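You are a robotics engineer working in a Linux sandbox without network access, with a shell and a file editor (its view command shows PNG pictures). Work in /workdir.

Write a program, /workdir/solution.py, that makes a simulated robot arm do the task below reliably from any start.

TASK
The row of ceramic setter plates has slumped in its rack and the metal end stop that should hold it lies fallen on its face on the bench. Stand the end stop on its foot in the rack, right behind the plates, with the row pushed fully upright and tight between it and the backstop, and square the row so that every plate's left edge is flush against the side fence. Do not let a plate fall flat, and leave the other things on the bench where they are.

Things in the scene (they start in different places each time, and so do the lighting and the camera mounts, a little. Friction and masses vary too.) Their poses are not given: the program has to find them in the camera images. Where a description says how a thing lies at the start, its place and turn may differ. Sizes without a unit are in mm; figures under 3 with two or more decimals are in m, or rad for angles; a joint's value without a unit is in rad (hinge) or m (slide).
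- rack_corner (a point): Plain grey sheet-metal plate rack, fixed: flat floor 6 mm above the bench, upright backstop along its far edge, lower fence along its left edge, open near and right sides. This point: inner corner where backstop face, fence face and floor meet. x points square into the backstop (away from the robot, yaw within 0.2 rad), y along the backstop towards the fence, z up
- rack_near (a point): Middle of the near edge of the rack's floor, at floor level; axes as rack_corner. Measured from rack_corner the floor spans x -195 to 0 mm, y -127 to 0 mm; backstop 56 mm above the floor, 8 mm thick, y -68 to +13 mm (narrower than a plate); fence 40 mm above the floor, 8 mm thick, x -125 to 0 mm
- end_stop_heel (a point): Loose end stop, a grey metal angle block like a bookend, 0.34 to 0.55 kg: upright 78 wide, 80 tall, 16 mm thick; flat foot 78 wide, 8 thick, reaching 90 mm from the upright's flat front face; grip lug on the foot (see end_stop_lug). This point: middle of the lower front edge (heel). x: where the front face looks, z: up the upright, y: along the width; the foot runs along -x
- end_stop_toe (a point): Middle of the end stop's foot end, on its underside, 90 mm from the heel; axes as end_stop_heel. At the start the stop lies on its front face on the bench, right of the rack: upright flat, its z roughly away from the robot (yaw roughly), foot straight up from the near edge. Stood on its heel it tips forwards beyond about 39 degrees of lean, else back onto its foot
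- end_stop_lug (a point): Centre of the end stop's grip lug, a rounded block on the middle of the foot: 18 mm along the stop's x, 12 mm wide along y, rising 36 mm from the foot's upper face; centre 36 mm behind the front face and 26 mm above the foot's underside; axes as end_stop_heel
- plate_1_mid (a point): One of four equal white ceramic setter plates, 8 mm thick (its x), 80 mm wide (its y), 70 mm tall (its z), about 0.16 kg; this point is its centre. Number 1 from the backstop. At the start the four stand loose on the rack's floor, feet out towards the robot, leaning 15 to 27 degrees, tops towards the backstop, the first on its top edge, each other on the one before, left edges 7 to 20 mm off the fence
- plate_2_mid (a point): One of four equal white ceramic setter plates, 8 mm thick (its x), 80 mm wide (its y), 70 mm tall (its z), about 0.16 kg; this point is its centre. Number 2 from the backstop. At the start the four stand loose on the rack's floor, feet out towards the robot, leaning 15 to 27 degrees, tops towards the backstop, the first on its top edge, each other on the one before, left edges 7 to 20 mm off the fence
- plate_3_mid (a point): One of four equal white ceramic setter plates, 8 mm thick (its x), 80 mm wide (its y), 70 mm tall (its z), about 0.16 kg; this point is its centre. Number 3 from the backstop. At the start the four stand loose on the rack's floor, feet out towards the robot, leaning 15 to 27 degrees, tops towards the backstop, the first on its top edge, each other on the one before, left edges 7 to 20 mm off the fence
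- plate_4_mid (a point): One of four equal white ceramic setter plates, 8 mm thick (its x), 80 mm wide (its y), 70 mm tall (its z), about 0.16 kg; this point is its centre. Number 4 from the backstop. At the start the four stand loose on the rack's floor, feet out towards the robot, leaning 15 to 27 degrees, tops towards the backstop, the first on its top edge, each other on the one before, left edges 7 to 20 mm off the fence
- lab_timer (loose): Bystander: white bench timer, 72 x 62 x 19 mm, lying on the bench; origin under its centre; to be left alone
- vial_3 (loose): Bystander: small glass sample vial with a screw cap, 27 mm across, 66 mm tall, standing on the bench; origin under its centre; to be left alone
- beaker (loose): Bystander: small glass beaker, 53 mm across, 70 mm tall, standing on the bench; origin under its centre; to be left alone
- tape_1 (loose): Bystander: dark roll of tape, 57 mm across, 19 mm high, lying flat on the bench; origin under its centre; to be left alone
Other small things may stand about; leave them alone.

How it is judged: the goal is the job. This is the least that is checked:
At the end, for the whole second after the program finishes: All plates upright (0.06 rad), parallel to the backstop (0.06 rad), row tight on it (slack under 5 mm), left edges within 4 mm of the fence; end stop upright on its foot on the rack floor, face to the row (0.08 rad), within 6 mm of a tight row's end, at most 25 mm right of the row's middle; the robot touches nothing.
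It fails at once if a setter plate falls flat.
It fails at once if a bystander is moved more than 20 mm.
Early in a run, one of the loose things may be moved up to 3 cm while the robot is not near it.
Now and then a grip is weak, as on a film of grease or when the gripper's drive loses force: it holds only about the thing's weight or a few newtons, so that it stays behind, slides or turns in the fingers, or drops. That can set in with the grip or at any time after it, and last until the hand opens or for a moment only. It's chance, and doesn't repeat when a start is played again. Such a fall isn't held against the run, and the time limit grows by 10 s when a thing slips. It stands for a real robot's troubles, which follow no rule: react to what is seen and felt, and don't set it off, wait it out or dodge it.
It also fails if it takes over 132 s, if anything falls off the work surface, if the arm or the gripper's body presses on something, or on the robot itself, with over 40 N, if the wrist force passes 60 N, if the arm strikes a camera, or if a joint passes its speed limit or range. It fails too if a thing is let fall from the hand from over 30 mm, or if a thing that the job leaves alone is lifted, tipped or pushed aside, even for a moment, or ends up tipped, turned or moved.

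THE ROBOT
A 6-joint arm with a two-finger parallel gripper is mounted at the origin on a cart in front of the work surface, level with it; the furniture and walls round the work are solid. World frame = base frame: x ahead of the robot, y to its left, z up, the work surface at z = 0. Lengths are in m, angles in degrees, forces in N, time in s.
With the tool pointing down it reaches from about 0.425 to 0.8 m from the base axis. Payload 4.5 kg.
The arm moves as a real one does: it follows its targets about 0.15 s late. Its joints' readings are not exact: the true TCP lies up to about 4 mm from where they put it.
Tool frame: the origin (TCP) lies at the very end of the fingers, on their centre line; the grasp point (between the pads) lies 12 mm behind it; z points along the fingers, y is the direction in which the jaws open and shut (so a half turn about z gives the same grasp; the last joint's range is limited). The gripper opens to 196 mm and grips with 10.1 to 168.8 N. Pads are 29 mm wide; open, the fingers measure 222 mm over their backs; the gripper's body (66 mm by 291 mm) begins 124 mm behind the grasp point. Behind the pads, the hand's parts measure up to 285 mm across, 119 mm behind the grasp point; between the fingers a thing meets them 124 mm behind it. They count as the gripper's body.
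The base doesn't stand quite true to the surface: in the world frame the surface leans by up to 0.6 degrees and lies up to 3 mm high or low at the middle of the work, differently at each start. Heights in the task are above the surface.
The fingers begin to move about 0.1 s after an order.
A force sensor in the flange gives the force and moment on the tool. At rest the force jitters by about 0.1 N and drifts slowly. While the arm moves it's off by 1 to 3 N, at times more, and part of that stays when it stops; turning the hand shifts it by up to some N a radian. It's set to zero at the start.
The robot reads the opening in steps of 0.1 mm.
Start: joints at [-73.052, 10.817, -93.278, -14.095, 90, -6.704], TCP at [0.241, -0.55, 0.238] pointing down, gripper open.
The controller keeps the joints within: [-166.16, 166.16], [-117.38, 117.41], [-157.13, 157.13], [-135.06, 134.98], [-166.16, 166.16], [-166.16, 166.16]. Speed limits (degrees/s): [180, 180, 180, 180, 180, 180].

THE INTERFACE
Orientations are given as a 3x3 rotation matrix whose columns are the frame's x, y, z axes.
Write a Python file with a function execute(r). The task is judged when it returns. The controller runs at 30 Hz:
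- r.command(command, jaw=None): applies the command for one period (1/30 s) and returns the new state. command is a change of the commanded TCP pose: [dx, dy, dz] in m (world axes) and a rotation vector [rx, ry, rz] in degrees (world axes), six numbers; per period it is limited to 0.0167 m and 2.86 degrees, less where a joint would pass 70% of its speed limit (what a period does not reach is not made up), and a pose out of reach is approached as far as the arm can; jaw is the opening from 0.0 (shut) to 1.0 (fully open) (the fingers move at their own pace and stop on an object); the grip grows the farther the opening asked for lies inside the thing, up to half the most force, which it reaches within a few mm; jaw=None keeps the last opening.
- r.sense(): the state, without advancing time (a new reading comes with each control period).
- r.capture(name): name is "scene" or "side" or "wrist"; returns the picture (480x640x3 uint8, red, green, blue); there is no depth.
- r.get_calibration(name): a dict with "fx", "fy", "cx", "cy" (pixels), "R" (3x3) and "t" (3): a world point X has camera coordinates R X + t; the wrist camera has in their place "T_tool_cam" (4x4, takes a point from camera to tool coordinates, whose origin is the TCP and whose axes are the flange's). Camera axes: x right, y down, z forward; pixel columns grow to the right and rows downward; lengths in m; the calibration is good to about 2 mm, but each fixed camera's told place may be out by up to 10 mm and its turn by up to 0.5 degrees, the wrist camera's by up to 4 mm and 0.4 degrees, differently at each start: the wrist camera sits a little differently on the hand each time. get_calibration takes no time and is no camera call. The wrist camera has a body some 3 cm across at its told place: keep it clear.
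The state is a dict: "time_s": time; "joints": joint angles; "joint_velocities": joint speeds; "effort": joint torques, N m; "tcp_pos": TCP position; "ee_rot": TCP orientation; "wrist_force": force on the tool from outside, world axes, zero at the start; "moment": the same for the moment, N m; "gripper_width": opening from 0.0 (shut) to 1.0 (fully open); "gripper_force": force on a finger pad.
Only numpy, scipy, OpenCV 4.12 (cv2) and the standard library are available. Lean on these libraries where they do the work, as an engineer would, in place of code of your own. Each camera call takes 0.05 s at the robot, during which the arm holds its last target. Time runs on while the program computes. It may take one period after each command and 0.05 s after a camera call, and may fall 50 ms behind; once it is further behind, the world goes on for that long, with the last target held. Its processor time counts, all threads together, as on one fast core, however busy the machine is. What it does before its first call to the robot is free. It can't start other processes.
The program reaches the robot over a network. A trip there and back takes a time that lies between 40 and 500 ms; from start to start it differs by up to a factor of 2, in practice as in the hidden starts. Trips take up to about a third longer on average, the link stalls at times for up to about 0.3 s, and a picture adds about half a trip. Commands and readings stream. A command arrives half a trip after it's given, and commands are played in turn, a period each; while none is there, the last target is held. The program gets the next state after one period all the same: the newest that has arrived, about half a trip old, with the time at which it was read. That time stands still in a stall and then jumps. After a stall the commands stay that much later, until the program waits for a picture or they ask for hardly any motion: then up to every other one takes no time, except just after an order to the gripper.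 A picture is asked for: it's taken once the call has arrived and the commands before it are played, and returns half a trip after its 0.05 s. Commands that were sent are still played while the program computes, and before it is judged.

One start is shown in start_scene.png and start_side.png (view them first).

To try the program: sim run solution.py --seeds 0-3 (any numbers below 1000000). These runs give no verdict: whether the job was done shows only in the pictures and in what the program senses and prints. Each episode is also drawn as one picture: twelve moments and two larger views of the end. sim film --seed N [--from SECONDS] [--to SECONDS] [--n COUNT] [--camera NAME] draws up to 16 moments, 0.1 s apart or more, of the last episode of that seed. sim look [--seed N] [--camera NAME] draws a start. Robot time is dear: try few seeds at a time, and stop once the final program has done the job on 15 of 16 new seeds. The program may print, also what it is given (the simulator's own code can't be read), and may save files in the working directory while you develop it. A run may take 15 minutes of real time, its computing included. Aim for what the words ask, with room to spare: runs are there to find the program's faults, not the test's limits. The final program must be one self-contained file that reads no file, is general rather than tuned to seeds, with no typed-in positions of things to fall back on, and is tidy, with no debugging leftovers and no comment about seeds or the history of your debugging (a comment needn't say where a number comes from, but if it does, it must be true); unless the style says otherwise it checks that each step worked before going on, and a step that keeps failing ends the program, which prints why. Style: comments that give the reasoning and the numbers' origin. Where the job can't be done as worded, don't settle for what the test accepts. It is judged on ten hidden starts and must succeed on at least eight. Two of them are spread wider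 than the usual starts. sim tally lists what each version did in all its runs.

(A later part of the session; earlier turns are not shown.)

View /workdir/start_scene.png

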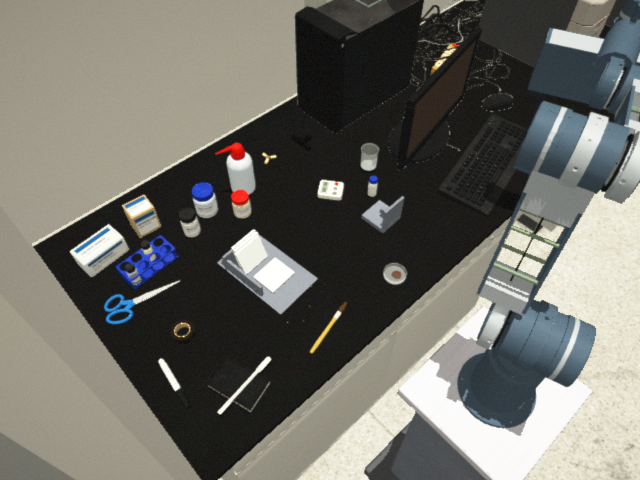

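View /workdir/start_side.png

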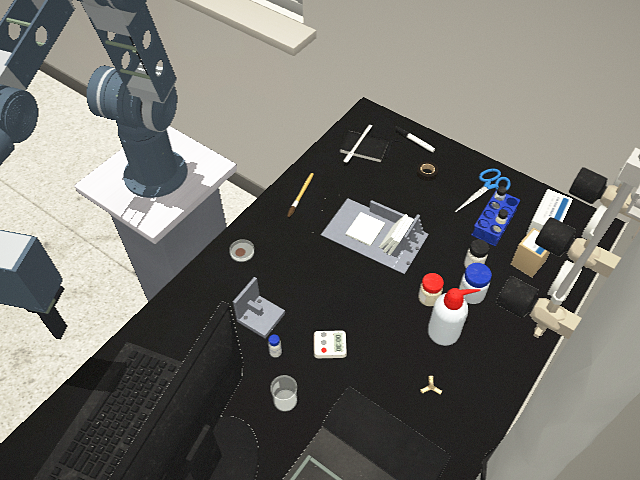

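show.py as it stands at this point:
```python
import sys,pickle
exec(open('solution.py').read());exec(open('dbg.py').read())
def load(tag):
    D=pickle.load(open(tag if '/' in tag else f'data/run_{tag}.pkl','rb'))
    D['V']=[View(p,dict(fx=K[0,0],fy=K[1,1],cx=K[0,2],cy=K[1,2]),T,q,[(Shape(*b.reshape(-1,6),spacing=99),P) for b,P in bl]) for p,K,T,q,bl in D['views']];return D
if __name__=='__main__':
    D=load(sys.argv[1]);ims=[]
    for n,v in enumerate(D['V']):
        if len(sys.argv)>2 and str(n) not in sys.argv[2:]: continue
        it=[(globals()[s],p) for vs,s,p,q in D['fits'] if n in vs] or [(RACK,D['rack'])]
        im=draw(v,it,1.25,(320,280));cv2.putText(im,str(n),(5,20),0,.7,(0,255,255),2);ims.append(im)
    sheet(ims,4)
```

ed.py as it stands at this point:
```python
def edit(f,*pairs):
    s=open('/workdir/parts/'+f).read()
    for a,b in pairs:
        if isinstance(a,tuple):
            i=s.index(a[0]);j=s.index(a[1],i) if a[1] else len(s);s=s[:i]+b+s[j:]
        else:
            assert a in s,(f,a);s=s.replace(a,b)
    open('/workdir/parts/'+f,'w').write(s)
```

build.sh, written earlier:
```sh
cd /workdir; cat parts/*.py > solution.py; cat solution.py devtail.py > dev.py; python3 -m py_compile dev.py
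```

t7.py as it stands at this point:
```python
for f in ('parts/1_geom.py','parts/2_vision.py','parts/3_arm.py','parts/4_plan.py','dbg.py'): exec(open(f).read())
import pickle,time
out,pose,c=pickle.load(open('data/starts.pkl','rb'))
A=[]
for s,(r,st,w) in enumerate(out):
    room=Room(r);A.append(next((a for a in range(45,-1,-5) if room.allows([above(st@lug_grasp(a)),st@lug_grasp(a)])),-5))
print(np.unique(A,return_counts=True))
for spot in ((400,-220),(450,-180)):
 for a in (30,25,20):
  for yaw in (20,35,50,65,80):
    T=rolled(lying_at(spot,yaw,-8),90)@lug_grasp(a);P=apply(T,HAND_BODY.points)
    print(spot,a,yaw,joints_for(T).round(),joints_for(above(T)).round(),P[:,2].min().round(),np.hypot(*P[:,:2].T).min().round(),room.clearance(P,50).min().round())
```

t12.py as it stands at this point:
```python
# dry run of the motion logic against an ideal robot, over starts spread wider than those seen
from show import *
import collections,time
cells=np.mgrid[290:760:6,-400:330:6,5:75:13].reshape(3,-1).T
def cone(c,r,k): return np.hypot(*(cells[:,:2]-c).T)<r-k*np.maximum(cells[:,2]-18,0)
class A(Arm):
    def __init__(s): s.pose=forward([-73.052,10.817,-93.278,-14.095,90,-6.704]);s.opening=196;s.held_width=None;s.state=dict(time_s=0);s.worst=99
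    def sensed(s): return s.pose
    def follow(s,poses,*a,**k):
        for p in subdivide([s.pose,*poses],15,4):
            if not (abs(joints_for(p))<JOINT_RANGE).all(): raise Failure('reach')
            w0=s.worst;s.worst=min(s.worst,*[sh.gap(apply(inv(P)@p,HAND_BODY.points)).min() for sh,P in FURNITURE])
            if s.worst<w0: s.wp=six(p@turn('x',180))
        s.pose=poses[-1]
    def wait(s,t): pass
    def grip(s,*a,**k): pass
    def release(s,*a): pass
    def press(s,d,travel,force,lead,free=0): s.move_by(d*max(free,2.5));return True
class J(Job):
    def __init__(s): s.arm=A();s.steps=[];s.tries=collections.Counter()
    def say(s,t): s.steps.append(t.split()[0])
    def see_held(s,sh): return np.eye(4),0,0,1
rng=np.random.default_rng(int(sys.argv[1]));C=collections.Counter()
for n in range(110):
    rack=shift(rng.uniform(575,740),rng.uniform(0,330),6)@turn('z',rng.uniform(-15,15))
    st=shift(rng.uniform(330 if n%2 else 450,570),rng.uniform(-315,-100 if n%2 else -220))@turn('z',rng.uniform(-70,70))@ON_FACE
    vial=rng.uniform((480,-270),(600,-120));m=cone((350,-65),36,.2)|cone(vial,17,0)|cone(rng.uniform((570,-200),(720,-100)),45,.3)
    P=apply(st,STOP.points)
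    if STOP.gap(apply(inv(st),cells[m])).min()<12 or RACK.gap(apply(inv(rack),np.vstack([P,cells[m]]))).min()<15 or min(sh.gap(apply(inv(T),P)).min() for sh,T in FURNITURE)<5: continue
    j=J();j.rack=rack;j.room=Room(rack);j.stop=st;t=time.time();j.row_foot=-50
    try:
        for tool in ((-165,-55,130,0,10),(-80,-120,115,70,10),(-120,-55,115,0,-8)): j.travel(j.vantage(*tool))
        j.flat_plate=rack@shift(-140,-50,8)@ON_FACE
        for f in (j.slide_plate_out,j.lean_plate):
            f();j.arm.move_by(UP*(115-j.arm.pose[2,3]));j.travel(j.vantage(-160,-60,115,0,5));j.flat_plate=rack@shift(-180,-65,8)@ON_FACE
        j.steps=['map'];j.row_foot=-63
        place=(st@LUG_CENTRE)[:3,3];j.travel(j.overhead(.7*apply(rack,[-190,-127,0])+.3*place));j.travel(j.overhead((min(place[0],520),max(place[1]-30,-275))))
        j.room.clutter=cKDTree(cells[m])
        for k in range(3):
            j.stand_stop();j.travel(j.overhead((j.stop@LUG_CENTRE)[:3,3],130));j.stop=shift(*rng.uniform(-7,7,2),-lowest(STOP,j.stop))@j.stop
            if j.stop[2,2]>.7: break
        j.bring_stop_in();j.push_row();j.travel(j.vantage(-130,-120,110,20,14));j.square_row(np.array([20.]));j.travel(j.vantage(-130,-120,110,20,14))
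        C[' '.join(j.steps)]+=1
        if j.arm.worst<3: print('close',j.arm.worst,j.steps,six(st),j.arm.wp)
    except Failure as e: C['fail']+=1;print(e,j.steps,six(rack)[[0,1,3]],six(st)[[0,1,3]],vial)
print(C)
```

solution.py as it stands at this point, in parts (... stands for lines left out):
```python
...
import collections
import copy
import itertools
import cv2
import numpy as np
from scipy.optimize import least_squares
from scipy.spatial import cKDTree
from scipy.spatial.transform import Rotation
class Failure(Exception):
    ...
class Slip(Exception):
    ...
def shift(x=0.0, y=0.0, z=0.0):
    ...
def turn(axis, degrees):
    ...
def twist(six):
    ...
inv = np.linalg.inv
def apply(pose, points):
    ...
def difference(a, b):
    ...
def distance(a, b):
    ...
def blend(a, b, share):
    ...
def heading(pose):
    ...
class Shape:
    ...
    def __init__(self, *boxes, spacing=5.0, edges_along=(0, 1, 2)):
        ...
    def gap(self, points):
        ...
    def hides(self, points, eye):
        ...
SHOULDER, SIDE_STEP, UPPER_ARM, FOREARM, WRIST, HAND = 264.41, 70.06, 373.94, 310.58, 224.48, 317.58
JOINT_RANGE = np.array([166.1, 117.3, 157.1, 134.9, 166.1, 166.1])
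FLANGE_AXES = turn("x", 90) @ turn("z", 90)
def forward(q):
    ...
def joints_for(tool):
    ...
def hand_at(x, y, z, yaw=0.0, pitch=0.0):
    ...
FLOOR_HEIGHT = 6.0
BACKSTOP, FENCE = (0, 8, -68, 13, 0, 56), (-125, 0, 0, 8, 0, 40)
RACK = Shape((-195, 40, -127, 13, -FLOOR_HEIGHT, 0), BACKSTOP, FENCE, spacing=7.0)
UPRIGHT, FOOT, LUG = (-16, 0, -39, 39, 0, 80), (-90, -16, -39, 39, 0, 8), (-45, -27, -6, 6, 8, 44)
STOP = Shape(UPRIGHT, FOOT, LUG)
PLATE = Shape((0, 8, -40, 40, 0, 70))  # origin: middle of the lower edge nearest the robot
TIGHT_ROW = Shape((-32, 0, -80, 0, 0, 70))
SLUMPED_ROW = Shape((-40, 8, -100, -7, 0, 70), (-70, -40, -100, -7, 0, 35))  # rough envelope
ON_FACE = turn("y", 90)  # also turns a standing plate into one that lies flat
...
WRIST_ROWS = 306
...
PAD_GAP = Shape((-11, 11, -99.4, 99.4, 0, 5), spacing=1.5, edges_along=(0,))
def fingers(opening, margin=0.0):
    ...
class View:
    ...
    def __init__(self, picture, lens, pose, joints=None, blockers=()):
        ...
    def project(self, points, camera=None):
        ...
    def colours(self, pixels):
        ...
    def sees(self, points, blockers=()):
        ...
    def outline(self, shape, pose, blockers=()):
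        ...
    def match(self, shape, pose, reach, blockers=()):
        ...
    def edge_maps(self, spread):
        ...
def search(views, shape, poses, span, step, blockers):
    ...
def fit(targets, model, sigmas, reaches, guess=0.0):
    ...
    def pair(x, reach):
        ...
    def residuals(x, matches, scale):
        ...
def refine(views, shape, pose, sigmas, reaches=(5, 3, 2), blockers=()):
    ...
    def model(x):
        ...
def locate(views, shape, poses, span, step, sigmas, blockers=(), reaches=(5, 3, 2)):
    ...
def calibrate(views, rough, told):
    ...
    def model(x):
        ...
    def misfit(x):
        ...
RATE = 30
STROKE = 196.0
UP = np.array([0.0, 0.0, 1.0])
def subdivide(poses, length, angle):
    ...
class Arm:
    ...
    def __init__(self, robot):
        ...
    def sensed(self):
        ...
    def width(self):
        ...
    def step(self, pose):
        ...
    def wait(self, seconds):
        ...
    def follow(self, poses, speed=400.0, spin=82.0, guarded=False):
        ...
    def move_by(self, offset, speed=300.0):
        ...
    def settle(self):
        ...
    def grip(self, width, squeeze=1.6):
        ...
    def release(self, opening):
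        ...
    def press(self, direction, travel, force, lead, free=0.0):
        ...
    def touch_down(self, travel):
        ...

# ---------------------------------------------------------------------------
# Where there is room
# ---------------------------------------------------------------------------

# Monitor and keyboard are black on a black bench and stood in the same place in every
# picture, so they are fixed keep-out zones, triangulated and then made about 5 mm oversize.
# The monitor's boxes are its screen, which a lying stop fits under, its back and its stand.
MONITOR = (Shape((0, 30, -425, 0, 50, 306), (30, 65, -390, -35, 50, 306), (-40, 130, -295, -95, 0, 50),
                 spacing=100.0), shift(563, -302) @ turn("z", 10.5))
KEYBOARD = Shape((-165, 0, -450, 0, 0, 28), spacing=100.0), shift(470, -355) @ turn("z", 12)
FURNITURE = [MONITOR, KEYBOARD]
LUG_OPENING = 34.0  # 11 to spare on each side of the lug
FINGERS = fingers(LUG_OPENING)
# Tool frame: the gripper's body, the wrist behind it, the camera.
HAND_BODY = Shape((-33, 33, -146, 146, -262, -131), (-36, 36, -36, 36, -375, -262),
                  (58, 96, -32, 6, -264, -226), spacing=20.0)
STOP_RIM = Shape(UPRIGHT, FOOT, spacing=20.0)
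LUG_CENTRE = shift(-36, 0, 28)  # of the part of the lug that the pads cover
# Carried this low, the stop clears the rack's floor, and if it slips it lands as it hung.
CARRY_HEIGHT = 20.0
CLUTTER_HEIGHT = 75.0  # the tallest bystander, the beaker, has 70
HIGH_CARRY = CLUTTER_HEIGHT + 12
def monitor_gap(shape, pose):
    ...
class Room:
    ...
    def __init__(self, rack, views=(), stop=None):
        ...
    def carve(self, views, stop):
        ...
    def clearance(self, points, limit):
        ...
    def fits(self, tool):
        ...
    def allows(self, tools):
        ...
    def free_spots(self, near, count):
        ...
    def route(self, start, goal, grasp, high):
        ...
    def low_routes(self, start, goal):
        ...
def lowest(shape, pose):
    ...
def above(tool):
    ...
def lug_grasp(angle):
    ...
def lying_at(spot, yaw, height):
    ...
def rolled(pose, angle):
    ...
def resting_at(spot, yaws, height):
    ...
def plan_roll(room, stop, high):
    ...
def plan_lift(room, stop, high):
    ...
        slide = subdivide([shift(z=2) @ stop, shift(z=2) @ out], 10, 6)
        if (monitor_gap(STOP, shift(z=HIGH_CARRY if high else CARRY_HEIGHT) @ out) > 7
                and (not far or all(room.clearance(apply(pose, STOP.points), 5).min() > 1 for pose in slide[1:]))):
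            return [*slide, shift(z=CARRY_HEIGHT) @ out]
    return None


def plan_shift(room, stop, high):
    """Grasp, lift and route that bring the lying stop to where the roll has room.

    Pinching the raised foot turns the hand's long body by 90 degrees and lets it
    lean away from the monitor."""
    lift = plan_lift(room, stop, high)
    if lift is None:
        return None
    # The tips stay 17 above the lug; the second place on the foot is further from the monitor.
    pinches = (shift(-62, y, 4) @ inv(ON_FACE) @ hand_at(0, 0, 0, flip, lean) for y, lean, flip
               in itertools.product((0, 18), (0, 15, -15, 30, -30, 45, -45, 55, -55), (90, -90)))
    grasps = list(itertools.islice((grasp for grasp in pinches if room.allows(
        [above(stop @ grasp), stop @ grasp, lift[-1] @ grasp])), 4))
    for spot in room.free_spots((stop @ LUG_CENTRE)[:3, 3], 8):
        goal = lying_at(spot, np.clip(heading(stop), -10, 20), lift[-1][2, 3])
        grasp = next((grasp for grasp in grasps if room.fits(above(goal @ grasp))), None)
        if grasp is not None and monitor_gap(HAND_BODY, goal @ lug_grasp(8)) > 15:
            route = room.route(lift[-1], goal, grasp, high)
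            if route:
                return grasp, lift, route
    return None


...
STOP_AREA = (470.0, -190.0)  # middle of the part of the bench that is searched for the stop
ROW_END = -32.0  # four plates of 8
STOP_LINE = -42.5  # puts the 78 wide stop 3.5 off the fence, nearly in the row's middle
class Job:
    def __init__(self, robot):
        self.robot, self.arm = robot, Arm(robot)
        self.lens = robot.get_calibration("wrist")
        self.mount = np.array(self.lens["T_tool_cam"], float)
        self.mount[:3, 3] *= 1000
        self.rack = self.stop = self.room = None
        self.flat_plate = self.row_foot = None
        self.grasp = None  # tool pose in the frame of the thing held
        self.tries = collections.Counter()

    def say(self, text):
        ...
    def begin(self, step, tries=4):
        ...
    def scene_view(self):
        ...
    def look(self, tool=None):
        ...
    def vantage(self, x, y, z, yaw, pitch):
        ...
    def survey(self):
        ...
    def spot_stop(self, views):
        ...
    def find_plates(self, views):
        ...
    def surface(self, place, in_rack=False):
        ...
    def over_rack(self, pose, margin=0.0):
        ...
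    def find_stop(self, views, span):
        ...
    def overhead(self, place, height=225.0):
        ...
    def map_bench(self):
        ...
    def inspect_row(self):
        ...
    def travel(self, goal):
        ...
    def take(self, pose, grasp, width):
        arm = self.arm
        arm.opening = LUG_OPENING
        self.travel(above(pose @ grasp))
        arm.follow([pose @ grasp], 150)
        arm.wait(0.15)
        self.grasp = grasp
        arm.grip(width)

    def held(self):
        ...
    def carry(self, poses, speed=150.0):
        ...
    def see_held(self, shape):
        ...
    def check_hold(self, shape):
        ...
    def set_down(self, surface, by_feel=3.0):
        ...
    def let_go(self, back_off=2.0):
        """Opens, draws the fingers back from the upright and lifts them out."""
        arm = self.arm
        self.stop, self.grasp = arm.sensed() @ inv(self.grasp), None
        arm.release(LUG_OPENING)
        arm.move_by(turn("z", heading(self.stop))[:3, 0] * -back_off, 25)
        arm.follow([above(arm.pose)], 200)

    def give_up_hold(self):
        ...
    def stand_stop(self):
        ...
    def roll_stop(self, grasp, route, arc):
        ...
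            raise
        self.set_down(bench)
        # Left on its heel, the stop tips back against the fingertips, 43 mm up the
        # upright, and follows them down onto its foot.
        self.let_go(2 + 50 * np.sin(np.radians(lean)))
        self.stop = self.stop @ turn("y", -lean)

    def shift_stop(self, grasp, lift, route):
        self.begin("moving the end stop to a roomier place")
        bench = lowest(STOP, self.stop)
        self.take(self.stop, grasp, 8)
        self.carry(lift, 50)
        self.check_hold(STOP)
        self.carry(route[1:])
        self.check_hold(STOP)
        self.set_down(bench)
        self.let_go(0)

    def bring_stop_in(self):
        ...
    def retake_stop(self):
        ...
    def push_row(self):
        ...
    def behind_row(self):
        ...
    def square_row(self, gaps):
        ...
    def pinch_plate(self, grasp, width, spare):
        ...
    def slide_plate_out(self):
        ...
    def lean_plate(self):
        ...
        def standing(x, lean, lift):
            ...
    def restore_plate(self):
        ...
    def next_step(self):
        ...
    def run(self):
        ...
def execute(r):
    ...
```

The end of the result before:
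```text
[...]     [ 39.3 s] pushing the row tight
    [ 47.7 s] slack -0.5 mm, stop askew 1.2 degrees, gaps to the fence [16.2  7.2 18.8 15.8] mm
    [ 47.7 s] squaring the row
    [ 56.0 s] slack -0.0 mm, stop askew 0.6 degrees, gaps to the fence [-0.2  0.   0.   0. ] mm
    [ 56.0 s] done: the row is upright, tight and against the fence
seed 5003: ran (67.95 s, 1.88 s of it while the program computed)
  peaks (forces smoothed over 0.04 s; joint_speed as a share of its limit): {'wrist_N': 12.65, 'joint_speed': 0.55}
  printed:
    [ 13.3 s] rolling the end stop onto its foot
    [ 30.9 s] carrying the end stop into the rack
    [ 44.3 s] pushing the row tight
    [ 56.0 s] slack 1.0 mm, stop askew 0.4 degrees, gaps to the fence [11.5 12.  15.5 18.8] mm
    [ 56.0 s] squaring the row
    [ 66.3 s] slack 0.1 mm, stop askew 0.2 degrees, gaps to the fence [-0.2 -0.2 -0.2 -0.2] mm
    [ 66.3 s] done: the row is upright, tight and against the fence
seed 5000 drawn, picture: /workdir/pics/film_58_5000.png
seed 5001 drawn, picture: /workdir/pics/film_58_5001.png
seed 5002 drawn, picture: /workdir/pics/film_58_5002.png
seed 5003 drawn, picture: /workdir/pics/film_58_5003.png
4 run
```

```bash
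cd /workdir && sim run solution.py --seeds 5004-5007 2>&1 | tail -70
```

```text
seed 5004: ran (62.95 s, 1.97 s of it while the program computed)
  peaks (forces smoothed over 0.04 s; joint_speed as a share of its limit): {'wrist_N': 23.7, 'joint_speed': 0.54}
  printed:
    [ 12.5 s] rolling the end stop onto its foot
    [ 29.3 s] carrying the end stop into the rack
    [ 41.7 s] pushing the row tight
    [ 51.0 s] slack -0.6 mm, stop askew 0.3 degrees, gaps to the fence [14.8 14.2 16.8 16.8] mm
    [ 51.0 s] squaring the row
    [ 61.3 s] slack -0.8 mm, stop askew 0.2 degrees, gaps to the fence [0. 0. 0. 0.] mm
    [ 61.3 s] done: the row is upright, tight and against the fence
seed 5005: ran (62.53 s, 1.86 s of it while the program computed)
  peaks (forces smoothed over 0.04 s; joint_speed as a share of its limit): {'wrist_N': 26.22, 'joint_speed': 0.55}
  printed:
    [ 12.9 s] rolling the end stop onto its foot
    [ 28.0 s] carrying the end stop into the rack
    [ 40.9 s] pushing the row tight
    [ 50.7 s] slack -1.1 mm, stop askew 0.4 degrees, gaps to the fence [13.   8.2 11.5  8.2] mm
    [ 50.7 s] squaring the row
    [ 60.9 s] slack -1.2 mm, stop askew 0.3 degrees, gaps to the fence [-0.2 -0.2 -0.5 -0.8] mm
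    [ 60.9 s] done: the row is upright, tight and against the fence
seed 5006: ran (85.04 s, 2.02 s of it while the program computed)
  peaks (forces smoothed over 0.04 s; joint_speed as a share of its limit): {'wrist_N': 23.7, 'joint_speed': 0.55}
  printed:
    [ 13.4 s] moving the end stop to a roomier place
    [ 29.2 s] rolling the end stop onto its foot
    [ 46.4 s] carrying the end stop into the rack
    [ 64.2 s] pushing the row tight
    [ 73.6 s] slack 0.5 mm, stop askew 1.0 degrees, gaps to the fence [11.  18.2 18.  11.8] mm
    [ 73.6 s] squaring the row
    [ 83.4 s] slack 0.6 mm, stop askew 0.7 degrees, gaps to the fence [-0.2 -0.2 -0.2 -0.2] mm
    [ 83.4 s] done: the row is upright, tight and against the fence
seed 5007: ran (60.81 s, 1.87 s of it while the program computed)
  peaks (forces smoothed over 0.04 s; joint_speed as a share of its limit): {'wrist_N': 27.81, 'joint_speed': 0.54}
  printed:
    [ 12.4 s] rolling the end stop onto its foot
    [ 28.7 s] carrying the end stop into the rack
    [ 41.2 s] pushing the row tight
    [ 50.2 s] slack -0.9 mm, stop askew 0.5 degrees, gaps to the fence [19.5  7.8 17.5 17.8] mm
    [ 50.2 s] squaring the row
    [ 59.2 s] slack -0.6 mm, stop askew 0.5 degrees, gaps to the fence [-0.2 -0.2 -0.2 -0.2] mm
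    [ 59.2 s] done: the row is upright, tight and against the fence
seed 5004 drawn, picture: /workdir/pics/film_62_5004.png
seed 5005 drawn, picture: /workdir/pics/film_62_5005.png
seed 5006 drawn, picture: /workdir/pics/film_62_5006.png
seed 5007 drawn, picture: /workdir/pics/film_62_5007.png
4 run
```

```bash
cd /workdir && sim run solution.py --seeds 5008-5011 2>&1 | tail -70
```

```text
seed 5008: ran (13.66 s, 1.48 s of it while the program computed)
  peaks (forces smoothed over 0.04 s; joint_speed as a share of its limit): {'wrist_N': 5.73, 'joint_speed': 0.5}
  printed:
    [ 11.9 s] giving up: the hand has no room to take the end stop
seed 5009: ran (84.42 s, 2.25 s of it while the program computed)
  peaks (forces smoothed over 0.04 s; joint_speed as a share of its limit): {'wrist_N': 21.35, 'joint_speed': 0.54}
  printed:
    [ 14.6 s] moving the end stop to a roomier place
    [ 30.9 s] rolling the end stop onto its foot
    [ 48.4 s] carrying the end stop into the rack
    [ 62.7 s] pushing the row tight
    [ 73.0 s] slack -0.7 mm, stop askew 1.0 degrees, gaps to the fence [18.2 13.2 16.2 16.2] mm
    [ 73.0 s] squaring the row
    [ 82.8 s] slack -1.1 mm, stop askew 0.3 degrees, gaps to the fence [-0.2 -0.2 -0.2 -0.2] mm
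    [ 82.8 s] done: the row is upright, tight and against the fence
seed 5010: ran (63.96 s, 1.88 s of it while the program computed)
  peaks (forces smoothed over 0.04 s; joint_speed as a share of its limit): {'wrist_N': 11.55, 'joint_speed': 0.53}
  printed:
    [ 13.0 s] rolling the end stop onto its foot
    [ 29.9 s] carrying the end stop into the rack
    [ 42.0 s] pushing the row tight
    [ 52.2 s] slack -0.2 mm, stop askew 1.3 degrees, gaps to the fence [12.8 18.  17.8 20. ] mm
    [ 52.2 s] squaring the row
    [ 62.4 s] slack 0.2 mm, stop askew 0.8 degrees, gaps to the fence [-0.2 -0.2 -0.2  0. ] mm
    [ 62.4 s] done: the row is upright, tight and against the fence
seed 5011: ran (61.32 s, 1.82 s of it while the program computed)
  peaks (forces smoothed over 0.04 s; joint_speed as a share of its limit): {'wrist_N': 20.81, 'joint_speed': 0.55}
  printed:
    [ 12.3 s] rolling the end stop onto its foot
    [ 28.6 s] carrying the end stop into the rack
    [ 41.6 s] pushing the row tight
    [ 50.3 s] slack -0.8 mm, stop askew 0.3 degrees, gaps to the fence [17.   7.   9.8  9.8] mm
    [ 50.3 s] squaring the row
    [ 59.7 s] slack -0.9 mm, stop askew 0.3 degrees, gaps to the fence [ 0.  -0.2  0.   0. ] mm
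    [ 59.7 s] done: the row is upright, tight and against the fence
seed 5008 drawn, picture: /workdir/pics/film_66_5008.png
seed 5009 drawn, picture: /workdir/pics/film_66_5009.png
seed 5010 drawn, picture: /workdir/pics/film_66_5010.png
seed 5011 drawn, picture: /workdir/pics/film_66_5011.png
4 run
```

```bash
cd /workdir && cp solution.py solution_v4.py; sim run dev.py --seeds 5008 2>&1 | tail -20; cat rmap.py t13.py | cut -c1-250
```

View /workdir/pics/film_66_5008.png

```text
seed 5008: ran (13.69 s, 1.43 s of it while the program computed)
  peaks (forces smoothed over 0.04 s; joint_speed as a share of its limit): {'wrist_N': 5.69, 'joint_speed': 0.5}
  printed:
       0.0 locate [0] RACK [696.4  68.4   5.4   3.7   0.   -0.1] 0.88
       0.0 locate [0] STOP [ 505.1 -307.7   -0.7  -14.6    0.    89.9] 0.89
       8.0 locate [1] RACK ('rel', array([  4.4, -16.4,  -0.3,  -0.2,  -0.4,  -0.1])) 1.0
       8.0 locate [2] RACK ('rel', array([  3.8, -16.7,  -0.5,  -0.2,  -0.2,  -0.1])) 1.0
       8.0 locate [3] RACK ('rel', array([  3.5, -16.1,  -0. ,  -0.1,  -0.3,  -0.3])) 0.99
       8.0 bundle [  3.99 -16.64  -0.43  -0.54  -0.17  -0.27   0.56  -1.59  -0.28  -0.23  -0.08   0.16] 0.96
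       8.0 locate [1, 2] PLATE ('rel', array([-133.6,  -40.5,    8.1,   -0.2,    0. ,   90. ])) 0.43
       8.0 locate [1, 2] PLATE ('rel', array([-63. , -54.6,   4. ,   0. ,   0.1,  26.1])) 0.99
       11.9 locate [5] STOP [ 519.7 -342.6   -1.3  -14.6   -0.1   89.7] 0.99
    [ 11.9 s] giving up: the hand has no room to take the end stop
       press peaks [] tag 701_52
seed 5008 drawn, picture: /workdir/pics/film_67_5008.png
1 run
from show import *
D=load(sys.argv[1]);ims=[]
for ro,cl in D['routes'][-1:]:
    im=np.zeros((480,640,3),np.uint8)
    for x,y,z in cl[np.argsort(cl[:,2])]: cv2.circle(im,(int(240-y),int(760-x)),3,(0,int(60+z*2.5),int(z*3)),-1)
    for s,p in [(RACK,D['rack'])]+[(STOP,p) for ro,_ in D['routes'] for p in (ro or [])[::3]]:
        for x,y,z in apply(p,s.points): cv2.circle(im,(int(240-y),int(760-x)),1,(255,200,200),-1)
    ims.append(im)
ims+=[D['views'][int(n)][0][:,:,::-1] for n in sys.argv[2:]]
sheet(ims,3,'z1.png')
from show import *
import time
for tag,(a,b) in (('634_72',(7,8)),('705_126',(7,8)),('705_126',(10,11)),('703_150',(7,8)),('660_246',(7,8)),('683_171',(7,8)),('632_180',(7,8)),('695_139',(7,8)),('708_96',(7,8)),('605_265',(10,11)),('708_127',(7,8)),('660_137',(10,11))):
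    D=load(tag);st=[p for vs,s,p,q in D['fits'] if b in vs][0];J=Job.__new__(Job);J.rack=D['rack'];J.stop=shift(20,20)@st;ok=J.find_stop([D['V'][b]],80)
    t=time.time();room=Room(D['rack'],[D['V'][a],D['V'][b]],st)
    for k in itertools.product((False,True),(plan_roll,plan_shift)):
        p=k[1](room,st,k[0])
        if p: break
    print(tag,ok,np.round(distance(st,J.stop),1),k[0],k[1].__name__,p and [six(q)[:4].round() for q in p[-1][::3]],round(time.time()-t,2))
```

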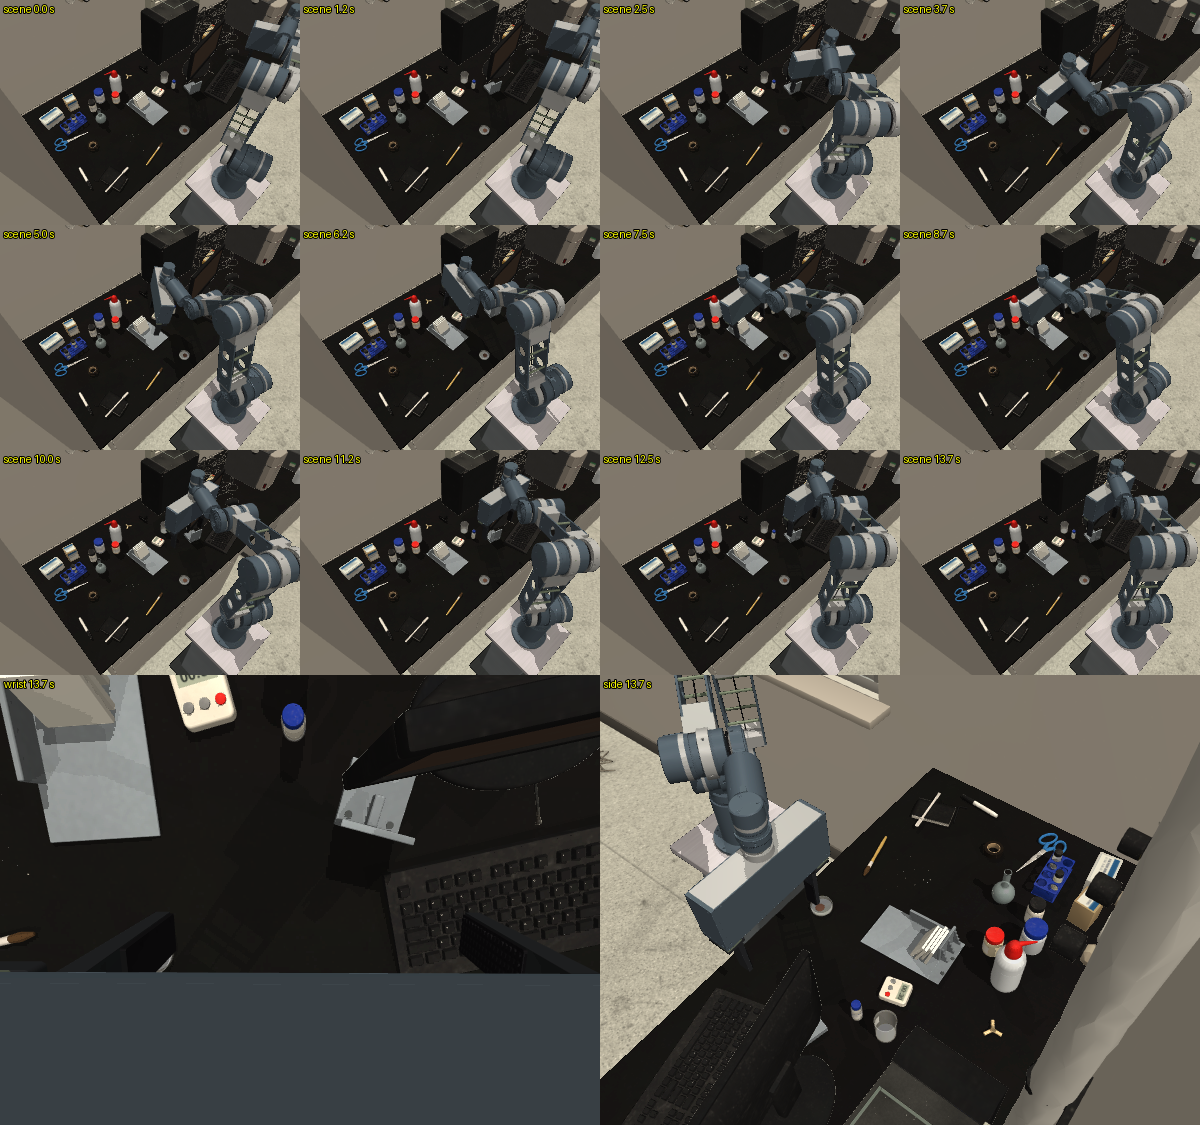

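```bash
cd /workdir && cat > t29.py <<'EOF'
from show import *
import show
room=Room(shift(680,60,6))
def face(ys=(0,18)): return [shift(-62,y,4)@inv(ON_FACE)@hand_at(0,0,0,f,l) for y,l,f in itertools.product(ys,(0,15,-15,30,-30,45,-45,55,-55),(90,-90))]
side=[shift(-62,0,4)@inv(ON_FACE)@hand_at(0,0,0,0,l) for l in (0,8,16,24)]
def ok(st,G,op):
    show.FINGERS=fingers(op);lift=plan_lift(room,st,False)
    return lift is not None and any(room.allows([above(st@g),st@g,lift[-1]@g]) for g in G)
yaw=int(sys.argv[1]);print('yaw',yaw,'   face34 | face22 | side')
for y in (-300,-315,-330,-345,-360,-375):
    rows=['']*3
    for x in range(490,561,10):
        st=shift(x,y)@turn('z',yaw)@ON_FACE;P=apply(st,STOP.points)
        bad=min(sh.gap(apply(inv(T),P)).min() for sh,T in FURNITURE)<=0
        for k,(G,op) in enumerate(((face(),34),(face(),22),(side,94))):
            rows[k]+=' #' if bad else ' l' if plan_lift(room,st,False) is None else ' o' if ok(st,G,op) else ' -'
    print(y,'  |'.join(rows))
EOF
for y in -35 -15 5 25; do OMP_NUM_THREADS=1 python t29.py $y > m$y.txt 2>&1 & done; wait; cat m-35.txt m-15.txt m5.txt m25.txt; rm m*.txt
```

```text
yaw -35    face34 | face22 | side
-300  o o o o - - - #  | o o o o - - - #  | o o o o o o o #
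-315  o o o o - - # #  | o o o o - - # #  | o o o o o o # #
-330  # # # # # # # #  | # # # # # # # #  | # # # # # # # #
-345  # # # # # # # #  | # # # # # # # #  | # # # # # # # #
-360  # # # # # # # #  | # # # # # # # #  | # # # # # # # #
-375  # # # # # # # #  | # # # # # # # #  | # # # # # # # #
yaw -15    face34 | face22 | side
-300  o o o o o o - #  | o o o o o o o #  | o o o o o o o #
-315  o o o o - - - #  | o o o o - - - #  | o o o o o o o #
-330  o o o - - - # #  | o o o o - - # #  | o o o o o o # #
-345  # # # # # # # #  | # # # # # # # #  | # # # # # # # #
-360  # # # # # # # #  | # # # # # # # #  | # # # # # # # #
-375  # # # # # # # #  | # # # # # # # #  | # # # # # # # #
yaw 5    face34 | face22 | side
-300  o o o o o o o #  | o o o o o o o #  | o o o o o o - #
-315  o o o o o - - #  | o o o o o o - #  | o o o o o o o #
-330  o o o o - - - #  | o o o o o - - #  | o o o o o o o #
-345  o o o o o - - #  | o o o o o - - #  | o o o o o o o #
-360  o o o # # # # #  | o o o # # # # #  | o o o # # # # #
-375  # # # # # # # #  | # # # # # # # #  | # # # # # # # #
yaw 25    face34 | face22 | side
-300  o o o o o o # #  | o o o o o o # #  | o o o o - - # #
-315  o o o o o o # #  | o o o o o o # #  | o o o o o - # #
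-330  o o o o o - - #  | o o o o o o - #  | o o o o o - - #
-345  o o o o o - - #  | o o o o o o - #  | o o o o o - - #
-360  o o o o o o - #  | o o o o o o - #  | o o o o o o - #
-375  o o # # # # # #  | o o # # # # # #  | o o # # # # # #
```

```bash
cd /workdir && cat > t30.py <<'EOF'
from show import *
ims=[]
for tag,n in (('701_52',5),('639_61',5),('705_126',8)):
    v=load(tag)['V'][n]
    xs,ys=np.arange(80,-110,-.5),np.arange(40,-300,-.5)
    P=np.stack(np.broadcast_arrays(xs[:,None],ys,5.),-1)
    im=v.colours(v.project(apply(MONITOR[1],P)));im=np.clip(im*3.2-30,0,255).astype(np.uint8)[...,::-1].copy()
    px=lambda x,y:(int((40-y)*2),int((80-x)*2))
    for b in MONITOR[0].boxes: cv2.rectangle(im,px(b[0,0],b[1,0]),px(b[0,1],b[1,1]),(0,0,255),1)
    for x in range(-100,80,20):
        for y in range(-280,40,20): cv2.circle(im,px(x,y),1,(0,255,0),-1)
    ims.append(im)
sheet(ims,2)
EOF
python t30.py
```

View /workdir/z.png

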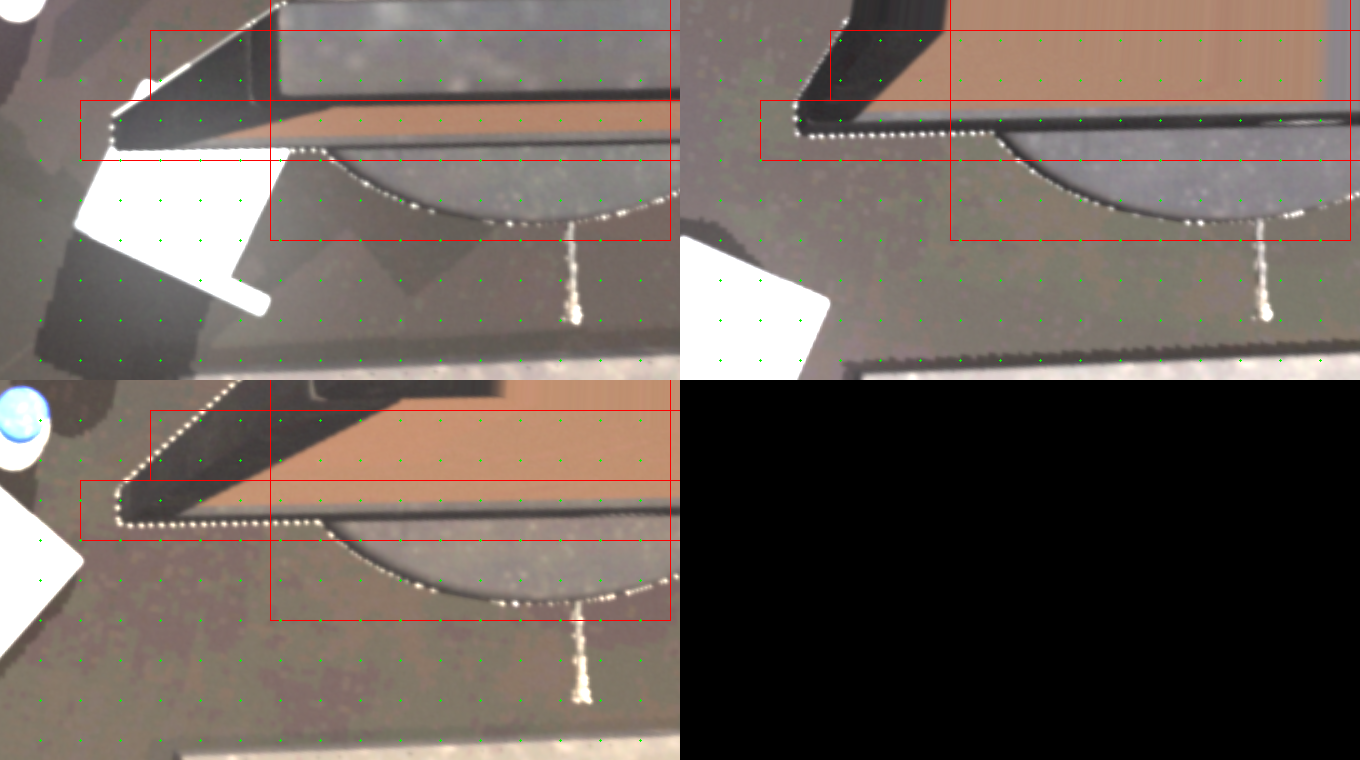

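```bash
cd /workdir && rm -rf parts_v4; cp -r parts parts_v4; python - <<'EOF'
from ed import edit
edit('4_plan.py',("""# The monitor's boxes are its screen, which a lying stop fits under, its back and its stand.
MONITOR = (Shape((0, 30, -425, 0, 50, 306), (30, 65, -390, -35, 50, 306), (-40, 130, -295, -95, 0, 50),
                 spacing=100.0), shift(563, -302) @ turn("z", 10.5))
""","""# The monitor's boxes: its screen, which a lying stop fits under, its back, and two for its round stand.
MONITOR = (Shape((0, 30, -425, 0, 50, 306), (30, 65, -390, -35, 50, 306), (-40, 130, -335, -113, 0, 50),
                 (14, 130, -355, -95, 0, 50), spacing=100.0), shift(563, -302) @ turn("z", 10.5))
"""),("""LUG_OPENING = 34.0  # 11 to spare on each side of the lug
FINGERS = fingers(LUG_OPENING)
""","""PLAY = 22.0  # the open jaws have 11 to spare on each side of the stop
FINGERS, WIDE_FINGERS = fingers(12 + PLAY), fingers(78 + PLAY)  # for its lug and for its whole width
"""))
s=open('parts/4_plan.py').read()
a=s.index("def plan_shift(")
s=s[:a]+'''def foot_pinches(room, stop, lifted):
    """Grasps on the lying stop's raised foot that have room, each with the width gripped."""
    def way(grasp):
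        return [above(stop @ grasp), stop @ grasp, lifted @ grasp]

    # Pinching its faces turns the hand's long body by 90 degrees and lets it lean away from the
    # monitor. The tips stay 17 above the lug; the second place is further from the monitor.
    for y, lean, flip in itertools.product((0, 18), (0, 15, -15, 30, -30, 45, -45, 55, -55), (90, -90)):
        grasp = shift(-62, y, 4) @ inv(ON_FACE) @ hand_at(0, 0, 0, flip, lean)
        if room.allows(way(grasp)):
            yield grasp, 8
    # Right in front of the screen the body must lie along it, so the foot is taken by its edges.
    for lean in (0, 8, 16, 24):
        grasp = shift(-62, 0, 4) @ inv(ON_FACE) @ hand_at(0, 0, 0, 0, lean)
        if room.allows(way(grasp)) and all(
                min(monitor_gap(WIDE_FINGERS, tool), *room.clearance(apply(tool, WIDE_FINGERS.points), 3)) > 2
                for tool in way(grasp)):
            yield grasp, 78


def plan_shift(room, stop, high):
    """Grasp, its width, lift and route that bring the lying stop to where the roll has room."""
    lift = plan_lift(room, stop, high)
    if lift is None:
        return None
    pinches = list(itertools.islice(foot_pinches(room, stop, lift[-1]), 4))
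    for spot in room.free_spots((stop @ LUG_CENTRE)[:3, 3], 8):
        goal = lying_at(spot, np.clip(heading(stop), -10, 20), lift[-1][2, 3])
        pinch = next((pinch for pinch in pinches if room.fits(above(goal @ pinch[0]))), None)
        if pinch and monitor_gap(HAND_BODY, goal @ lug_grasp(8)) > 15:
            route = room.route(lift[-1], goal, pinch[0], high)
            if route:
                return *pinch, lift, route
    return None


'''
open('parts/4_plan.py','w').write(s)
edit('5_task.py',
("        self.grasp = None  # tool pose in the frame of the thing held\n","        self.grasp = None  # tool pose in the frame of the thing held\n        self.open_jaws = None  # the opening that clears the stop in that grasp\n"),
("        arm.opening = LUG_OPENING\n","        arm.opening = self.open_jaws = width + PLAY\n"),
("arm.release(LUG_OPENING)","arm.release(self.open_jaws)"),
("def shift_stop(self, grasp, lift, route):","def shift_stop(self, grasp, width, lift, route):"),
("self.take(self.stop, grasp, 8)","self.take(self.stop, grasp, width)"))
EOF
sh build.sh; grep -n LUG_OPENING solution.py; awk 'length>116' solution.py
cat > t31.py <<'EOF'
from show import *
import time
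D=load('701_52');st=[p for vs,s,p,q in D['fits'] if 5 in vs][0]
t=time.time();room=Room(D['rack'],[D['V'][4],D['V'][5]],st)
for k in itertools.product((False,True),(plan_roll,plan_shift)):
    p=k[1](room,st,k[0])
    if p: break
print(k,round(time.time()-t,2))
if p: print(six(st@p[0]@turn('x',180)),p[1],[six(q)[:4].round() for q in p[2]],[six(q)[:4].round() for q in p[3]],monitor_gap(HAND_BODY,st@p[0]),monitor_gap(WIDE_FINGERS,st@p[0]))
EOF
python t31.py
sed -e "s/st=shift(.*/st=shift(rng.uniform(470,565),rng.uniform(-375,-280))@turn('z',rng.uniform(-55,55))@ON_FACE/" -e 's/FURNITURE)<5: continue/FURNITURE)<1: continue/' t12.py > t15.py
for s in 1 2; do OMP_NUM_THREADS=1 python t15.py $s > o$s.txt 2>&1 & done; OMP_NUM_THREADS=1 python t12.py 11 > o3.txt 2>&1 & OMP_NUM_THREADS=1 python fuzz.py 7 > o4.txt 2>&1; wait; tail -n 20 o[1-4].txt
```

```text
(False, <function plan_shift at 0x7fc2ae741b20>) 0.13
[ 523.28 -343.45   60.7   -14.63   -0.05  -16.28] 78 [array([ 520., -343.,    1.,  -15.]), array([ 512., -343.,    1.,  -15.]), array([ 505., -343.,    1.,  -15.]), array([ 505., -343.,   19.,  -15.])] [array([ 505., -342.,   19.,  -15.]), array([ 485., -302.,   19.,  -10.]), array([ 434., -272.,   19.,  -10.]), array([ 447., -215.,   19.,  -10.])] 10.887985593601734 14.982233163973648
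==> o1.txt <==
the hand has no room to take the end stop ['map'] [610.12  43.79   0.18] [ 544.58 -346.97   29.56] [ 543.08 -247.64]
the hand has no room to take the end stop ['map'] [587.41 317.75   1.2 ] [ 543.52 -324.72   12.27] [ 484.07 -241.98]
the hand has no room to take the end stop ['map'] [732.43 262.86   5.15] [ 550.28 -285.82  -52.51] [ 494.17 -215.96]
the hand has no room to take the end stop ['map'] [693.15 183.66  -2.3 ] [ 557.16 -293.69  -30.69] [ 499.99 -132.67]
the hand has no room to take the end stop ['map'] [675.53 276.01  -8.43] [ 526.95 -324.66   -6.06] [ 549.65 -147.88]
the hand has no room to take the end stop ['map'] [622.11 244.68  10.64] [ 551.89 -339.79   23.06] [ 582.28 -247.36]
the hand has no room to take the end stop ['map'] [675.28 322.15  -1.92] [ 487.03 -371.49   29.54] [ 490.02 -173.41]
Counter({'map moving rolling carrying pushing squaring': 38, 'fail': 7})

==> o2.txt <==
the hand has no room to take the end stop ['map'] [650.36 220.67  12.1 ] [ 552.36 -299.59  -49.2 ] [ 597.2  -177.81]
the hand has no room to take the end stop ['map'] [732.03  50.66   0.54] [ 534.37 -328.15   45.51] [ 568.43 -137.67]
the hand has no room to take the end stop ['map'] [700.15  93.1    8.27] [ 533.59 -342.1    -0.41] [ 509.89 -180.82]
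the hand has no room to take the end stop ['map'] [591.57  74.97 -10.45] [ 529.8  -322.35  -11.82] [ 545.66 -175.68]
the hand has no room to take the end stop ['map'] [696.45 195.02 -11.01] [ 535.26 -311.45  -37.14] [ 503.4  -174.51]
the hand has no room to take the end stop ['map'] [612.3  209.81  -2.55] [ 513.35 -355.34   31.52] [ 489.29 -128.34]
the hand has no room to take the end stop ['map'] [701.46 118.04   9.67] [ 538.98 -314.61  -38.46] [ 534.26 -138.26]
the hand has no room to take the end stop ['map'] [717.76  63.65   9.84] [ 546.02 -325.39  -14.96] [ 562.35 -211.75]
the hand has no room to take the end stop ['map'] [649.47 286.75  -8.19] [ 493.98 -338.18  -21.03] [ 534.38 -236.77]
the hand has no room to take the end stop ['map'] [604.32 113.28  -3.1 ] [ 559.5  -335.39    9.99] [ 590.89 -203.37]
the hand has no room to take the end stop ['map'] [675.55 256.3   -5.64] [ 539.75 -363.86   16.91] [ 596.75 -125.46]
Counter({'map moving rolling carrying pushing squaring': 43, 'fail': 11, 'map rolling carrying pushing squaring': 2})

==> o3.txt <==
the hand has no room to take the end stop ['map'] [610.93 138.44  -7.87] [ 554.16 -288.51  -47.19] [ 575.6  -155.83]
Counter({'map rolling carrying pushing squaring': 33, 'map moving rolling carrying pushing squaring': 22, 'fail': 1})

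==> o4.txt <==
the hand has no room to take the end stop ['sliding the flat plate away from the fence', 'setting the flat plate on the row'] [ 538. -291.    0.] -37 0.0 [ 460. -275.  225.] ['next_step', 'stand_stop']
Counter({'done': 238, 'the end stop cannot be found lying on its face or standing': 8, 'rolling the end stop onto its foot has not worked in 4 tries': 7, 'squaring the row has not worked in 3 tries': 6, 'setting the flat plate on the row has not worked in 4 tries': 4, 'carrying the end stop into the rack has not worked in 4 tries': 2, 'the hand has no room to take the end stop': 1})
```

```bash
cd /workdir && cat > t32.py <<'EOF'
from show import *
room=Room(shift(680,160,6))
for x,y,yaw in [(544,-347,30),(543,-325,12),(550,-286,-52),(557,-294,-31),(527,-325,-6),(487,-371,30),(534,-342,0),(530,-322,-12),(535,-311,-37),(513,-355,32),(546,-325,-15),(494,-338,-21),(540,-364,17),(538,-291,-37)]:
    st=shift(x,y)@turn('z',yaw)@ON_FACE;lift=plan_lift(room,st,False)
    if lift is None: print(x,y,yaw,'nolift');continue
    P=list(foot_pinches(room,st,lift[-1]));out=[]
    for g,w in P[:6]:
        r=''
        for spot in room.free_spots((st@LUG_CENTRE)[:3,3],8):
            goal=lying_at(spot,np.clip(yaw,-10,20),20)
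            r+='f' if not room.fits(above(goal@g)) else 'F' if not room.fits(goal@g) else 'm' if monitor_gap(HAND_BODY,goal@lug_grasp(8))<=15 else 'o' if room.route(lift[-1],goal,g,False) else 'r'
        out.append((w,round(np.degrees(np.arccos(g[0,2]))),r))
    print(x,y,yaw,bool(plan_shift(room,st,False)),out)
EOF
python t32.py
```

```text
544 -347 30 False []
543 -325 12 False [(78, 24, 'mFFfffff')]
550 -286 -52 False [(78, 24, 'ffffffff')]
557 -294 -31 False [(78, 24, 'ffffffff')]
527 -325 -6 False [(78, 24, 'ffffffff')]
487 -371 30 False [(8, 30, 'Fmffffmf'), (8, 30, 'Fmffffmf'), (8, 30, 'fmffffmf'), (8, 30, 'fmffffmf'), (78, 8, 'mmoomomo'), (78, 16, 'mmoomFmF')]
534 -342 0 False [(78, 24, 'fFffffff')]
530 -322 -12 False [(78, 24, 'ffffffff')]
535 -311 -37 False []
513 -355 32 False [(8, 30, 'Fmffmfff'), (8, 30, 'Fmffmfff'), (8, 30, 'fmffmfff'), (8, 30, 'fmffmfff'), (78, 16, 'mmommoFF'), (78, 24, 'mmoFmFff')]
546 -325 -15 False []
494 -338 -21 True [(8, 55, 'oooofooo'), (8, 55, 'oooofooo'), (8, 45, 'oooofooo'), (8, 45, 'oooofooo'), (8, 55, 'oooofooo'), (8, 55, 'oooofooo')]
540 -364 17 False [(78, 24, 'mmFfmFff')]
538 -291 -37 False [(78, 24, 'ffffffff')]
```

```bash
cd /workdir && python - <<'EOF'
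s=open('parts/4_plan.py').read()
a=s.index("def foot_pinches(");b=s.index("def plan_shift(")
s=s[:a]+'''def foot_pinches(room, stop, lifted):
    """Grasps on the lying stop's raised foot that have room, each with the width gripped."""
    def way(grasp):
        return [above(stop @ grasp), stop @ grasp, lifted @ grasp]

    def can_open_wide(tool):
        return min(monitor_gap(WIDE_FINGERS, tool), *room.clearance(apply(tool, WIDE_FINGERS.points), 3)) > 2

    # Pinching its faces turns the hand's long body by 90 degrees and lets it lean away from the
    # monitor. The tips stay 17 above the lug; the second place is further from the monitor.
    faces = (shift(-62, y, 4) @ inv(ON_FACE) @ hand_at(0, 0, 0, flip, lean) for y, lean, flip
             in itertools.product((0, 18), (0, 15, -15, 30, -30, 45, -45, 55, -55), (90, -90)))
    # Right in front of the screen the body must lie along it, so the foot is taken by its
    # edges. Gripping only their top 20 lets the camera reach over the screen.
    edges = (shift(-70, 0, 4) @ inv(ON_FACE) @ hand_at(0, 0, 0, 0, lean) for lean in (0, 8, 12, 16, 20))
    return [*itertools.islice(((grasp, 8) for grasp in faces if room.allows(way(grasp))), 4),
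            *((grasp, 78) for grasp in edges if room.allows(way(grasp)) and all(map(can_open_wide, way(grasp))))]


'''+s[b:].replace("list(itertools.islice(foot_pinches(room, stop, lift[-1]), 4))","foot_pinches(room, stop, lift[-1])").replace(
"pinch = next((pinch for pinch in pinches if room.fits(above(goal @ pinch[0]))), None)",
"pinch = next(((grasp, width) for grasp, width in pinches\n                      if room.fits(goal @ grasp) and room.fits(above(goal @ grasp))), None)")
open('parts/4_plan.py','w').write(s)
EOF
sh build.sh; awk 'length>116' solution.py; python t31.py; python t32.py | cut -c1-150
for s in 1 2; do OMP_NUM_THREADS=1 python t15.py $s > o$s.txt 2>&1 & done; OMP_NUM_THREADS=1 python t12.py 11 > o3.txt 2>&1 & OMP_NUM_THREADS=1 python fuzz.py 7 > o4.txt 2>&1; wait; tail -n 20 o[1-4].txt
```

```text
(False, <function plan_shift at 0x7f0dd4df1bc0>) 0.16
[ 523.24 -343.43   68.7   -14.63   -0.05  -16.28] 78 [array([ 520., -343.,    1.,  -15.]), array([ 512., -343.,    1.,  -15.]), array([ 505., -343.,    1.,  -15.]), array([ 505., -343.,   19.,  -15.])] [array([ 505., -342.,   19.,  -15.]), array([ 485., -302.,   19.,  -10.]), array([ 434., -272.,   19.,  -10.]), array([ 447., -215.,   19.,  -10.])] 12.72579865725755 15.020770458866474
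544 -347 30 False []
543 -325 12 True [(78, 20, 'momFFfof')]
550 -286 -52 True [(78, 20, 'oFffffff')]
557 -294 -31 True [(78, 20, 'oFffffff')]
527 -325 -6 True [(78, 16, 'ooFFofff'), (78, 20, 'ooffFfff')]
487 -371 30 True [(8, 30, 'Fmffffmf'), (8, 30, 'Fmffffmf'), (8, 30, 'fmffffmf'), (8, 30, 'fmffffmf'), (78, 8, 'mmoomomo'), (78, 12, 'mmoomomo')]
534 -342 0 True [(78, 16, 'omFFmfff'), (78, 20, 'omffFfff')]
530 -322 -12 True [(78, 20, 'Foffffff')]
535 -311 -37 False []
513 -355 32 True [(8, 30, 'Fmffmfff'), (8, 30, 'Fmffmfff'), (8, 30, 'fmffmfff'), (8, 30, 'fmffmfff'), (78, 16, 'mmommoFo'), (78, 20, 'mmommoff')]
546 -325 -15 False []
494 -338 -21 True [(8, 55, 'oooofooo'), (8, 55, 'oooofooo'), (8, 45, 'oooofooo'), (8, 45, 'oooofooo'), (78, 12, 'ooooFoff'), (78, 16, 'oofffoff')]
540 -364 17 True [(78, 16, 'mmommoFF'), (78, 20, 'mmommFff')]
538 -291 -37 True [(78, 20, 'ofFfffff')]
==> o1.txt <==
the hand has no room to take the end stop ['map'] [610.12  43.79   0.18] [ 544.58 -346.97   29.56] [ 543.08 -247.64]
the hand has no room to take the end stop ['map'] [587.41 317.75   1.2 ] [ 543.52 -324.72   12.27] [ 484.07 -241.98]
the hand has no room to take the end stop ['map'] [732.43 262.86   5.15] [ 550.28 -285.82  -52.51] [ 494.17 -215.96]
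the hand has no room to take the end stop ['map'] [609.23 185.34   8.33] [ 558.31 -292.02  -40.09] [ 575.02 -168.7 ]
the hand has no room to take the end stop ['map'] [622.11 244.68  10.64] [ 551.89 -339.79   23.06] [ 582.28 -247.36]
Counter({'map moving rolling carrying pushing squaring': 43, 'fail': 5})

==> o2.txt <==
the hand has no room to take the end stop ['map'] [650.36 220.67  12.1 ] [ 552.36 -299.59  -49.2 ] [ 597.2  -177.81]
the hand has no room to take the end stop ['map'] [732.03  50.66   0.54] [ 534.37 -328.15   45.51] [ 568.43 -137.67]
the hand has no room to take the end stop ['map'] [731.14 216.13  -3.9 ] [ 537.31 -310.1   -37.58] [ 535.29 -149.12]
the hand has no room to take the end stop ['map'] [607.8  168.81  14.45] [ 538.68 -287.16  -42.23] [ 568.92 -219.37]
the hand has no room to take the end stop ['map'] [717.76  63.65   9.84] [ 546.02 -325.39  -14.96] [ 562.35 -211.75]
the hand has no room to take the end stop ['map'] [649.47 286.75  -8.19] [ 493.98 -338.18  -21.03] [ 534.38 -236.77]
the hand has no room to take the end stop ['map'] [604.32 113.28  -3.1 ] [ 559.5  -335.39    9.99] [ 590.89 -203.37]
Counter({'map moving rolling carrying pushing squaring': 49, 'fail': 7, 'map rolling carrying pushing squaring': 2})

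==> o3.txt <==
Counter({'map rolling carrying pushing squaring': 35, 'map moving rolling carrying pushing squaring': 21})

==> o4.txt <==
Counter({'done': 239, 'the end stop cannot be found lying on its face or standing': 6, 'rolling the end stop onto its foot has not worked in 4 tries': 6, 'squaring the row has not worked in 3 tries': 5, 'setting the flat plate on the row has not worked in 4 tries': 5, 'carrying the end stop into the rack has not worked in 4 tries': 1})
```

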